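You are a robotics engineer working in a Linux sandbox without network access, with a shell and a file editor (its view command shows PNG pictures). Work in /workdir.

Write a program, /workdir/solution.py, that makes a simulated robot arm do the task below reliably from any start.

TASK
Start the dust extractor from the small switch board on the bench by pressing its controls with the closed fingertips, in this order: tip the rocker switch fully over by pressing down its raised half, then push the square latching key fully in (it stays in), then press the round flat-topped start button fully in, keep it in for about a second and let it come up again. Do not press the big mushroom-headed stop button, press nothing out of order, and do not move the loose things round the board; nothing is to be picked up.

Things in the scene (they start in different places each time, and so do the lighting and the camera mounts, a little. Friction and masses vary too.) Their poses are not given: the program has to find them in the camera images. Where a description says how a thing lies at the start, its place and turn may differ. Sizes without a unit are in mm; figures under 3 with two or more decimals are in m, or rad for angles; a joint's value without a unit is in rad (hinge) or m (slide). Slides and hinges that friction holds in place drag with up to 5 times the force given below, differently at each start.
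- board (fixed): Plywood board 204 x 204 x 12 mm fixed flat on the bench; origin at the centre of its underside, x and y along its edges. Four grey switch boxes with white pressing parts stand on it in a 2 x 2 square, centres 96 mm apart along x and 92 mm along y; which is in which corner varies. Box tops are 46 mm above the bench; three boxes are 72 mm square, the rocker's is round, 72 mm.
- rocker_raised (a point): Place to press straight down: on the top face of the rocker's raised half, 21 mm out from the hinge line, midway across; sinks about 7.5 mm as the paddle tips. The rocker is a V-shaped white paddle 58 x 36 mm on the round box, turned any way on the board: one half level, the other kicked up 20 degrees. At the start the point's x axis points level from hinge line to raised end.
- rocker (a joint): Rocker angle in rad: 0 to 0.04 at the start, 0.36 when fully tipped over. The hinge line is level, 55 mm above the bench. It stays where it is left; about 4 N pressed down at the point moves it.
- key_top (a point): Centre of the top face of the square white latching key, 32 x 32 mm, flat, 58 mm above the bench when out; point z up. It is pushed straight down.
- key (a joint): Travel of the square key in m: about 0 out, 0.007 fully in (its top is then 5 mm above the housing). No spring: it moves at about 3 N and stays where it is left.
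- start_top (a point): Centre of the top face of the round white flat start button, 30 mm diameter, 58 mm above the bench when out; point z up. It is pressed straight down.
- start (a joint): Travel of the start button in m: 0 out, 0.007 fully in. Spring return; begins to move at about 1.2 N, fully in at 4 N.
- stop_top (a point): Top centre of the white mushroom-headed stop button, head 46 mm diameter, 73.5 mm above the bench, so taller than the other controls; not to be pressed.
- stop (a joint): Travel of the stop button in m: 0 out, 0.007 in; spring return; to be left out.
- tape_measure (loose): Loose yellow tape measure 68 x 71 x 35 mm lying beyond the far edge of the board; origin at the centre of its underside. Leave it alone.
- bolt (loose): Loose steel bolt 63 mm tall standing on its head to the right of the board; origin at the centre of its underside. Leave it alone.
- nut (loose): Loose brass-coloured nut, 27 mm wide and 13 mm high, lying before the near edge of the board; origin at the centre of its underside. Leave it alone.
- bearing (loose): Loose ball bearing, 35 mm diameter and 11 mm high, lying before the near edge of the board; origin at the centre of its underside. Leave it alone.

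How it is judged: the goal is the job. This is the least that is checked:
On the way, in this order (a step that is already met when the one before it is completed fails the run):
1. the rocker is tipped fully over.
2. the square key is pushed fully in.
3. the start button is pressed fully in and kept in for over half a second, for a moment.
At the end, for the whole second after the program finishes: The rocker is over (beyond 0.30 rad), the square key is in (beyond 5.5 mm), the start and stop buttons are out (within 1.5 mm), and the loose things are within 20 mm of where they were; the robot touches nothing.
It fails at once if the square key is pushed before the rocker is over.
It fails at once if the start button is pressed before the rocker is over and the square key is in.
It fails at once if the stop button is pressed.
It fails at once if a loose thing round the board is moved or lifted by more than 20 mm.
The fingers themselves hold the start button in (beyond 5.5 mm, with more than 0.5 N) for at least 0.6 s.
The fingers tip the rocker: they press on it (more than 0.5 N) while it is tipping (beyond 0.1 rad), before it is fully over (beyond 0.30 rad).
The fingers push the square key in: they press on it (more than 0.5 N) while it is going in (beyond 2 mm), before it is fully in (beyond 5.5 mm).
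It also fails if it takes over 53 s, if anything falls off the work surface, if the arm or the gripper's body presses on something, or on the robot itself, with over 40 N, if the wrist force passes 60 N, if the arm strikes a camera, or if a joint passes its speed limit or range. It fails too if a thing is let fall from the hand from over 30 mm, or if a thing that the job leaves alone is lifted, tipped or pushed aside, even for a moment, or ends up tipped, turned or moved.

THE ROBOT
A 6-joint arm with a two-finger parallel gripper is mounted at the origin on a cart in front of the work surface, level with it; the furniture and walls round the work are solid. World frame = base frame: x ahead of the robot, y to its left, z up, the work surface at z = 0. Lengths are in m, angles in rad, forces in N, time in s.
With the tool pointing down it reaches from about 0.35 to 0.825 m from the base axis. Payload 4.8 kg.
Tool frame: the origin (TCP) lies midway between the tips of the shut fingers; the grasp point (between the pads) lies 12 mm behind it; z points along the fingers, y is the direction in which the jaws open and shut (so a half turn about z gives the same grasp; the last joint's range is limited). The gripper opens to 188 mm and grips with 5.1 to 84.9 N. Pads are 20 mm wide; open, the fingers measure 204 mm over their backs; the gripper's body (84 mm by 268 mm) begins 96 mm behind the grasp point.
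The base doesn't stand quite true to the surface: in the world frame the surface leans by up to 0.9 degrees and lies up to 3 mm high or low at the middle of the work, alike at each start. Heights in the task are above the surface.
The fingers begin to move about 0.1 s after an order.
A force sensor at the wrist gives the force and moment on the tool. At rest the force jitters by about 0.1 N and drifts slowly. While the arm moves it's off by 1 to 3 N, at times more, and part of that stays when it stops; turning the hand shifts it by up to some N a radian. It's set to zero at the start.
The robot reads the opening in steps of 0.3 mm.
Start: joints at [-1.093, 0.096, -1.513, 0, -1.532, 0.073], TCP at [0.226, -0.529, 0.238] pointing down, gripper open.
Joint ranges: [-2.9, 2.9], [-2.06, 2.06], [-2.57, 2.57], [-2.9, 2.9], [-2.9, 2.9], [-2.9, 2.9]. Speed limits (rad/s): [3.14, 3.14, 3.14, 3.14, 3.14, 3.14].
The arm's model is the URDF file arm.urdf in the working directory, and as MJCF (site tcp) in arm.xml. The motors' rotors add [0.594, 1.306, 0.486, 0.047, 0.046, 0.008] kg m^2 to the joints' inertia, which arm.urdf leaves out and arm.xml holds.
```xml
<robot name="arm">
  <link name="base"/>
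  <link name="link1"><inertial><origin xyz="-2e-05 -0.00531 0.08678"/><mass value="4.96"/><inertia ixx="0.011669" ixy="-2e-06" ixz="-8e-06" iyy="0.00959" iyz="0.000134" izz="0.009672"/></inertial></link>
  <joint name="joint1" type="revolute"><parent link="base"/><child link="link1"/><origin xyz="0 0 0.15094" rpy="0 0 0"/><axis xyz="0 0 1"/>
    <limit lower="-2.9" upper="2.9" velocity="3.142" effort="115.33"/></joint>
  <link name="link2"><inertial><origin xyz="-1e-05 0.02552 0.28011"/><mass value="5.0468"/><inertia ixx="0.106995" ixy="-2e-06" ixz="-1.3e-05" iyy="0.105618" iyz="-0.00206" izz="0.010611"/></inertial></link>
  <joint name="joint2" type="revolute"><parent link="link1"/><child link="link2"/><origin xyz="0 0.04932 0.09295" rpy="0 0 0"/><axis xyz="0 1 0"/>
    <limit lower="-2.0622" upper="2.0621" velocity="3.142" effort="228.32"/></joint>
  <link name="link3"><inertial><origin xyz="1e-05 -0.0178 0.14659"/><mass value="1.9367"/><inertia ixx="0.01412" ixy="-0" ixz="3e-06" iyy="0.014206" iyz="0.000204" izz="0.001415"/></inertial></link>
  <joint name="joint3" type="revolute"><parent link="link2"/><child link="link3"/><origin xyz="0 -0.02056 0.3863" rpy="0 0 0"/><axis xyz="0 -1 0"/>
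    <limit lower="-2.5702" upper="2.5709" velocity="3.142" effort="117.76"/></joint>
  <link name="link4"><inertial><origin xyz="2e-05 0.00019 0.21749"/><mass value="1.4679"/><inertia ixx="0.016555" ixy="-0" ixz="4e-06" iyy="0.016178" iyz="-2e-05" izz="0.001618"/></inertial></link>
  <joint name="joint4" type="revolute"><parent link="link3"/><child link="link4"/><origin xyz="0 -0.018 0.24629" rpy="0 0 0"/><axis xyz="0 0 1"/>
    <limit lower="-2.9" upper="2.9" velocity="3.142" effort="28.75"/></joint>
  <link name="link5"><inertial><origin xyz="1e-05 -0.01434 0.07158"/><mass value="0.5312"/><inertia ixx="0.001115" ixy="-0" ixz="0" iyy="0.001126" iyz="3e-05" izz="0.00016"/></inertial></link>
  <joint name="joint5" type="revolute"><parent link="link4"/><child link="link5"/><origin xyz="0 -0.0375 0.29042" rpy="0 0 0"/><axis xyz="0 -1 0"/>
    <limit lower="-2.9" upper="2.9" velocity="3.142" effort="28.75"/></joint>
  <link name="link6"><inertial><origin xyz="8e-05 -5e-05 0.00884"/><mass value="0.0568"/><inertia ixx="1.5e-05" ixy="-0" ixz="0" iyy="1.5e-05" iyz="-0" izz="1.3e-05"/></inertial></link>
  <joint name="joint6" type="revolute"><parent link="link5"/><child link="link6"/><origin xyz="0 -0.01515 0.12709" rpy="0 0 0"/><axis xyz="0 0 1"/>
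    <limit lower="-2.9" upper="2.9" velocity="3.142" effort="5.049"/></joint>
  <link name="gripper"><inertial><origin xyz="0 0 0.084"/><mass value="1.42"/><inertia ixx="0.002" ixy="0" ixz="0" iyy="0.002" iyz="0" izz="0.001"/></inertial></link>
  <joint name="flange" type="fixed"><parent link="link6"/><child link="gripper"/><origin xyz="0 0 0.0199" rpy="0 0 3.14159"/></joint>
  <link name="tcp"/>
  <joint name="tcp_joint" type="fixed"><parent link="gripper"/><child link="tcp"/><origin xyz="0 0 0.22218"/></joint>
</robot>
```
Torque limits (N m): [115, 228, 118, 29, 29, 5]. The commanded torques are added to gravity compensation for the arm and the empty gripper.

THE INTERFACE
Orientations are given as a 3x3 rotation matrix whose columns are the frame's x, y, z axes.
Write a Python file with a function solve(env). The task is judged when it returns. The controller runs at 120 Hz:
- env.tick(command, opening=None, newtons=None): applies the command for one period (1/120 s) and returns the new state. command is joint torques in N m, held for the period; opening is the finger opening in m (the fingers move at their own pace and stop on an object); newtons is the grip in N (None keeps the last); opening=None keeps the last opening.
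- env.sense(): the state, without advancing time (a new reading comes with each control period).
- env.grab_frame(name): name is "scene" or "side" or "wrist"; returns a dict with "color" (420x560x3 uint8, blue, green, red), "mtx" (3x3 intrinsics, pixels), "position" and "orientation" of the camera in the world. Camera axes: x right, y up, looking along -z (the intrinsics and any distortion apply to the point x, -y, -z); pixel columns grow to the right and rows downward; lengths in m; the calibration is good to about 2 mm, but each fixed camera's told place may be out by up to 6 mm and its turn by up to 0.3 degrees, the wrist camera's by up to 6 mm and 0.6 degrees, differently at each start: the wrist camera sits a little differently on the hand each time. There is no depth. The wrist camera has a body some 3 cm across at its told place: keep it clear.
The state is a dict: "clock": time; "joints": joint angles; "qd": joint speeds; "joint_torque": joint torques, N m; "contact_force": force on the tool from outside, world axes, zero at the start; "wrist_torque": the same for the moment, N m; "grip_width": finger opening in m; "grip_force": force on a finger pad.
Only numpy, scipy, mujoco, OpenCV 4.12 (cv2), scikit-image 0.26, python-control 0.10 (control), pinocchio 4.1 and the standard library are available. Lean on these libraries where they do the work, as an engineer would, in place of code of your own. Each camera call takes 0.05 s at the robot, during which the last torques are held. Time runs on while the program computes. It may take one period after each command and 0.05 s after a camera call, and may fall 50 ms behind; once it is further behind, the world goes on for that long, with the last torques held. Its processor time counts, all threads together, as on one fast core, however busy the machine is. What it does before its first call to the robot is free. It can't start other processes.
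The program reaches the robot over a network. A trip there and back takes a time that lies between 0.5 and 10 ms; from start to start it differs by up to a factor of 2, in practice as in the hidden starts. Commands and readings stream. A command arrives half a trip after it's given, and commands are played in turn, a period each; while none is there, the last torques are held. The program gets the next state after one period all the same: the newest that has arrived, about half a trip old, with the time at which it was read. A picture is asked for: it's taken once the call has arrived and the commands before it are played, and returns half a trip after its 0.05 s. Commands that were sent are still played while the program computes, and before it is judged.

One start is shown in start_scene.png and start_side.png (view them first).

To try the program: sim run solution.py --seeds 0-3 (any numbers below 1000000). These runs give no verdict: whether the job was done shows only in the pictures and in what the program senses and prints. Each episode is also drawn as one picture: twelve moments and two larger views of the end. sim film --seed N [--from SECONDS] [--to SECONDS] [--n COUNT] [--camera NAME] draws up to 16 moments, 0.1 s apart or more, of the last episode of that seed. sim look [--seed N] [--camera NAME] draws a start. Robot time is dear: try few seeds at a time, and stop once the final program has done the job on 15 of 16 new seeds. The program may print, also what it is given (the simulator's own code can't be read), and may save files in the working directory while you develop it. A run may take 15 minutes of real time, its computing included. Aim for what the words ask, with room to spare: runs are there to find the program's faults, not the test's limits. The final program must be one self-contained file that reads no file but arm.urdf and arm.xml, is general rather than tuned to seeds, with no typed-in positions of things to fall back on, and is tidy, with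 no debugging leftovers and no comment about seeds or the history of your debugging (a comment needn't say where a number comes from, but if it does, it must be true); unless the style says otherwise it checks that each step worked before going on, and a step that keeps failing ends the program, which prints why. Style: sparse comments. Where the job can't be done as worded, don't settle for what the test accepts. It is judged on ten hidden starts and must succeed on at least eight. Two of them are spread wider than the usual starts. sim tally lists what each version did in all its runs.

View /workdir/start_scene.png

View /workdir/start_side.png

```bash
cd /workdir; ls -la; cat arm.xml; sim --help; nproc
```

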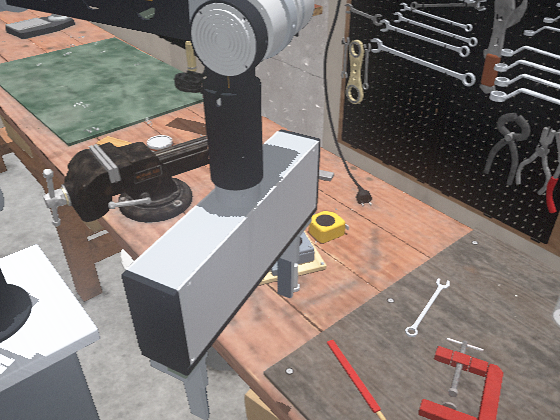

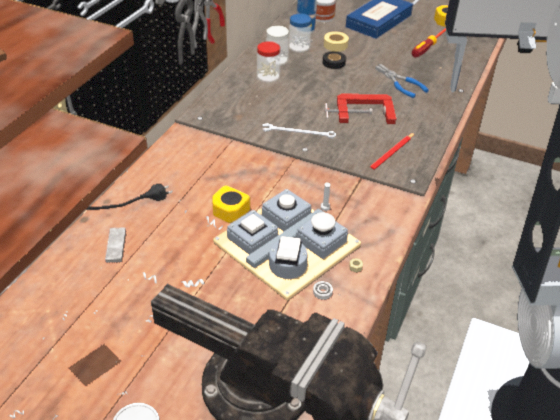

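```text
total 832
drwxr-xr-x  3 agent agent   4096 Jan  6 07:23 .
drwxr-xr-x 23 root  root    4096 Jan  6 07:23 ..
-rw-r--r--  1 agent agent   3037 Jan  1  1970 arm.urdf
-rw-r--r--  1 agent agent   2080 Jan  1  1970 arm.xml
drwxr-xr-x  2 agent agent   4096 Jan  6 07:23 pics
-rw-r--r--  1 agent agent 435600 Jan  1  1970 start_scene.png
-rw-r--r--  1 agent agent 390781 Jan  1  1970 start_side.png
<mujoco model="arm">
  <compiler angle="radian" eulerseq="XYZ"/>
  <worldbody>
    <body name="link1" pos="0 0 0.15094" euler="0 0 0">
      <joint name="joint1" axis="0 0 1" range="-2.9 2.9" armature="0.594"/>
      <inertial pos="-2e-05 -0.00531 0.08678" mass="4.96" fullinertia="0.011669 0.00959 0.009672 -2e-06 -8e-06 0.000134"/>
      <body name="link2" pos="0 0.04932 0.09295" euler="0 0 0">
        <joint name="joint2" axis="0 1 0" range="-2.0622 2.0621" armature="1.31"/>
        <inertial pos="-1e-05 0.02552 0.28011" mass="5.0468" fullinertia="0.106995 0.105618 0.010611 -2e-06 -1.3e-05 -0.00206"/>
        <body name="link3" pos="0 -0.02056 0.3863" euler="0 0 0">
          <joint name="joint3" axis="0 -1 0" range="-2.5702 2.5709" armature="0.486"/>
          <inertial pos="1e-05 -0.0178 0.14659" mass="1.9367" fullinertia="0.01412 0.014206 0.001415 -0 3e-06 0.000204"/>
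          <body name="link4" pos="0 -0.018 0.24629" euler="0 0 0">
            <joint name="joint4" axis="0 0 1" range="-2.9 2.9" armature="0.0469"/>
            <inertial pos="2e-05 0.00019 0.21749" mass="1.4679" fullinertia="0.016555 0.016178 0.001618 -0 4e-06 -2e-05"/>
            <body name="link5" pos="0 -0.0375 0.29042" euler="0 0 0">
              <joint name="joint5" axis="0 -1 0" range="-2.9 2.9" armature="0.0458"/>
              <inertial pos="1e-05 -0.01434 0.07158" mass="0.5312" fullinertia="0.001115 0.001126 0.00016 -0 0 3e-05"/>
              <body name="link6" pos="0 -0.01515 0.12709" euler="0 0 0">
                <joint name="joint6" axis="0 0 1" range="-2.9 2.9" armature="0.00761"/>
                <inertial pos="8e-05 -5e-05 0.00884" mass="0.0568" fullinertia="1.5e-05 1.5e-05 1.3e-05 -0 0 -0"/>
                <body name="gripper" pos="0 0 0.0199" euler="0 0 3.14159">
                  <inertial pos="0 0 0.084" mass="1.42" diaginertia="0.002 0.002 0.001"/>
                  <site name="tcp" pos="0 0 0.22218"/>
                </body>
              </body>
            </body>
          </body>
        </body>
      </body>
    </body>
  </worldbody>
</mujoco>usage: sim [-h] {run,look,film,tally} ...

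positional arguments:
  {run,look,film,tally}

options:
  -h, --help            show this help message and exit
4
```

```bash
cd /workdir; for c in run look film tally; do sim $c --help; done; sim look --seed 1 --camera wrist; for s in 1 2 3 4 5 6; do sim look --seed $s --camera side; done; ls pics
```

```text
usage: sim run [-h] [--seeds SEEDS] [--film] program

positional arguments:
  program

options:
  -h, --help     show this help message and exit
  --seeds SEEDS
  --film
usage: sim look [-h] [--seed SEED] [--camera CAMERA]

options:
  -h, --help       show this help message and exit
  --seed SEED
  --camera CAMERA
usage: sim film [-h] [--seed SEED] [--from START] [--to STOP] [--n N]
                [--camera CAMERA]

options:
  -h, --help       show this help message and exit
  --seed SEED
  --from START
  --to STOP
  --n N
  --camera CAMERA
usage: sim tally [-h] [program]

positional arguments:
  program

options:
  -h, --help  show this help message and exit
picture: /workdir/pics/look_1.png
picture: /workdir/pics/look_2.png
picture: /workdir/pics/look_3.png
picture: /workdir/pics/look_4.png
picture: /workdir/pics/look_5.png
picture: /workdir/pics/look_6.png
picture: /workdir/pics/look_7.png
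look_1.png
look_2.png
look_3.png
look_4.png
look_5.png
look_6.png
look_7.png
```

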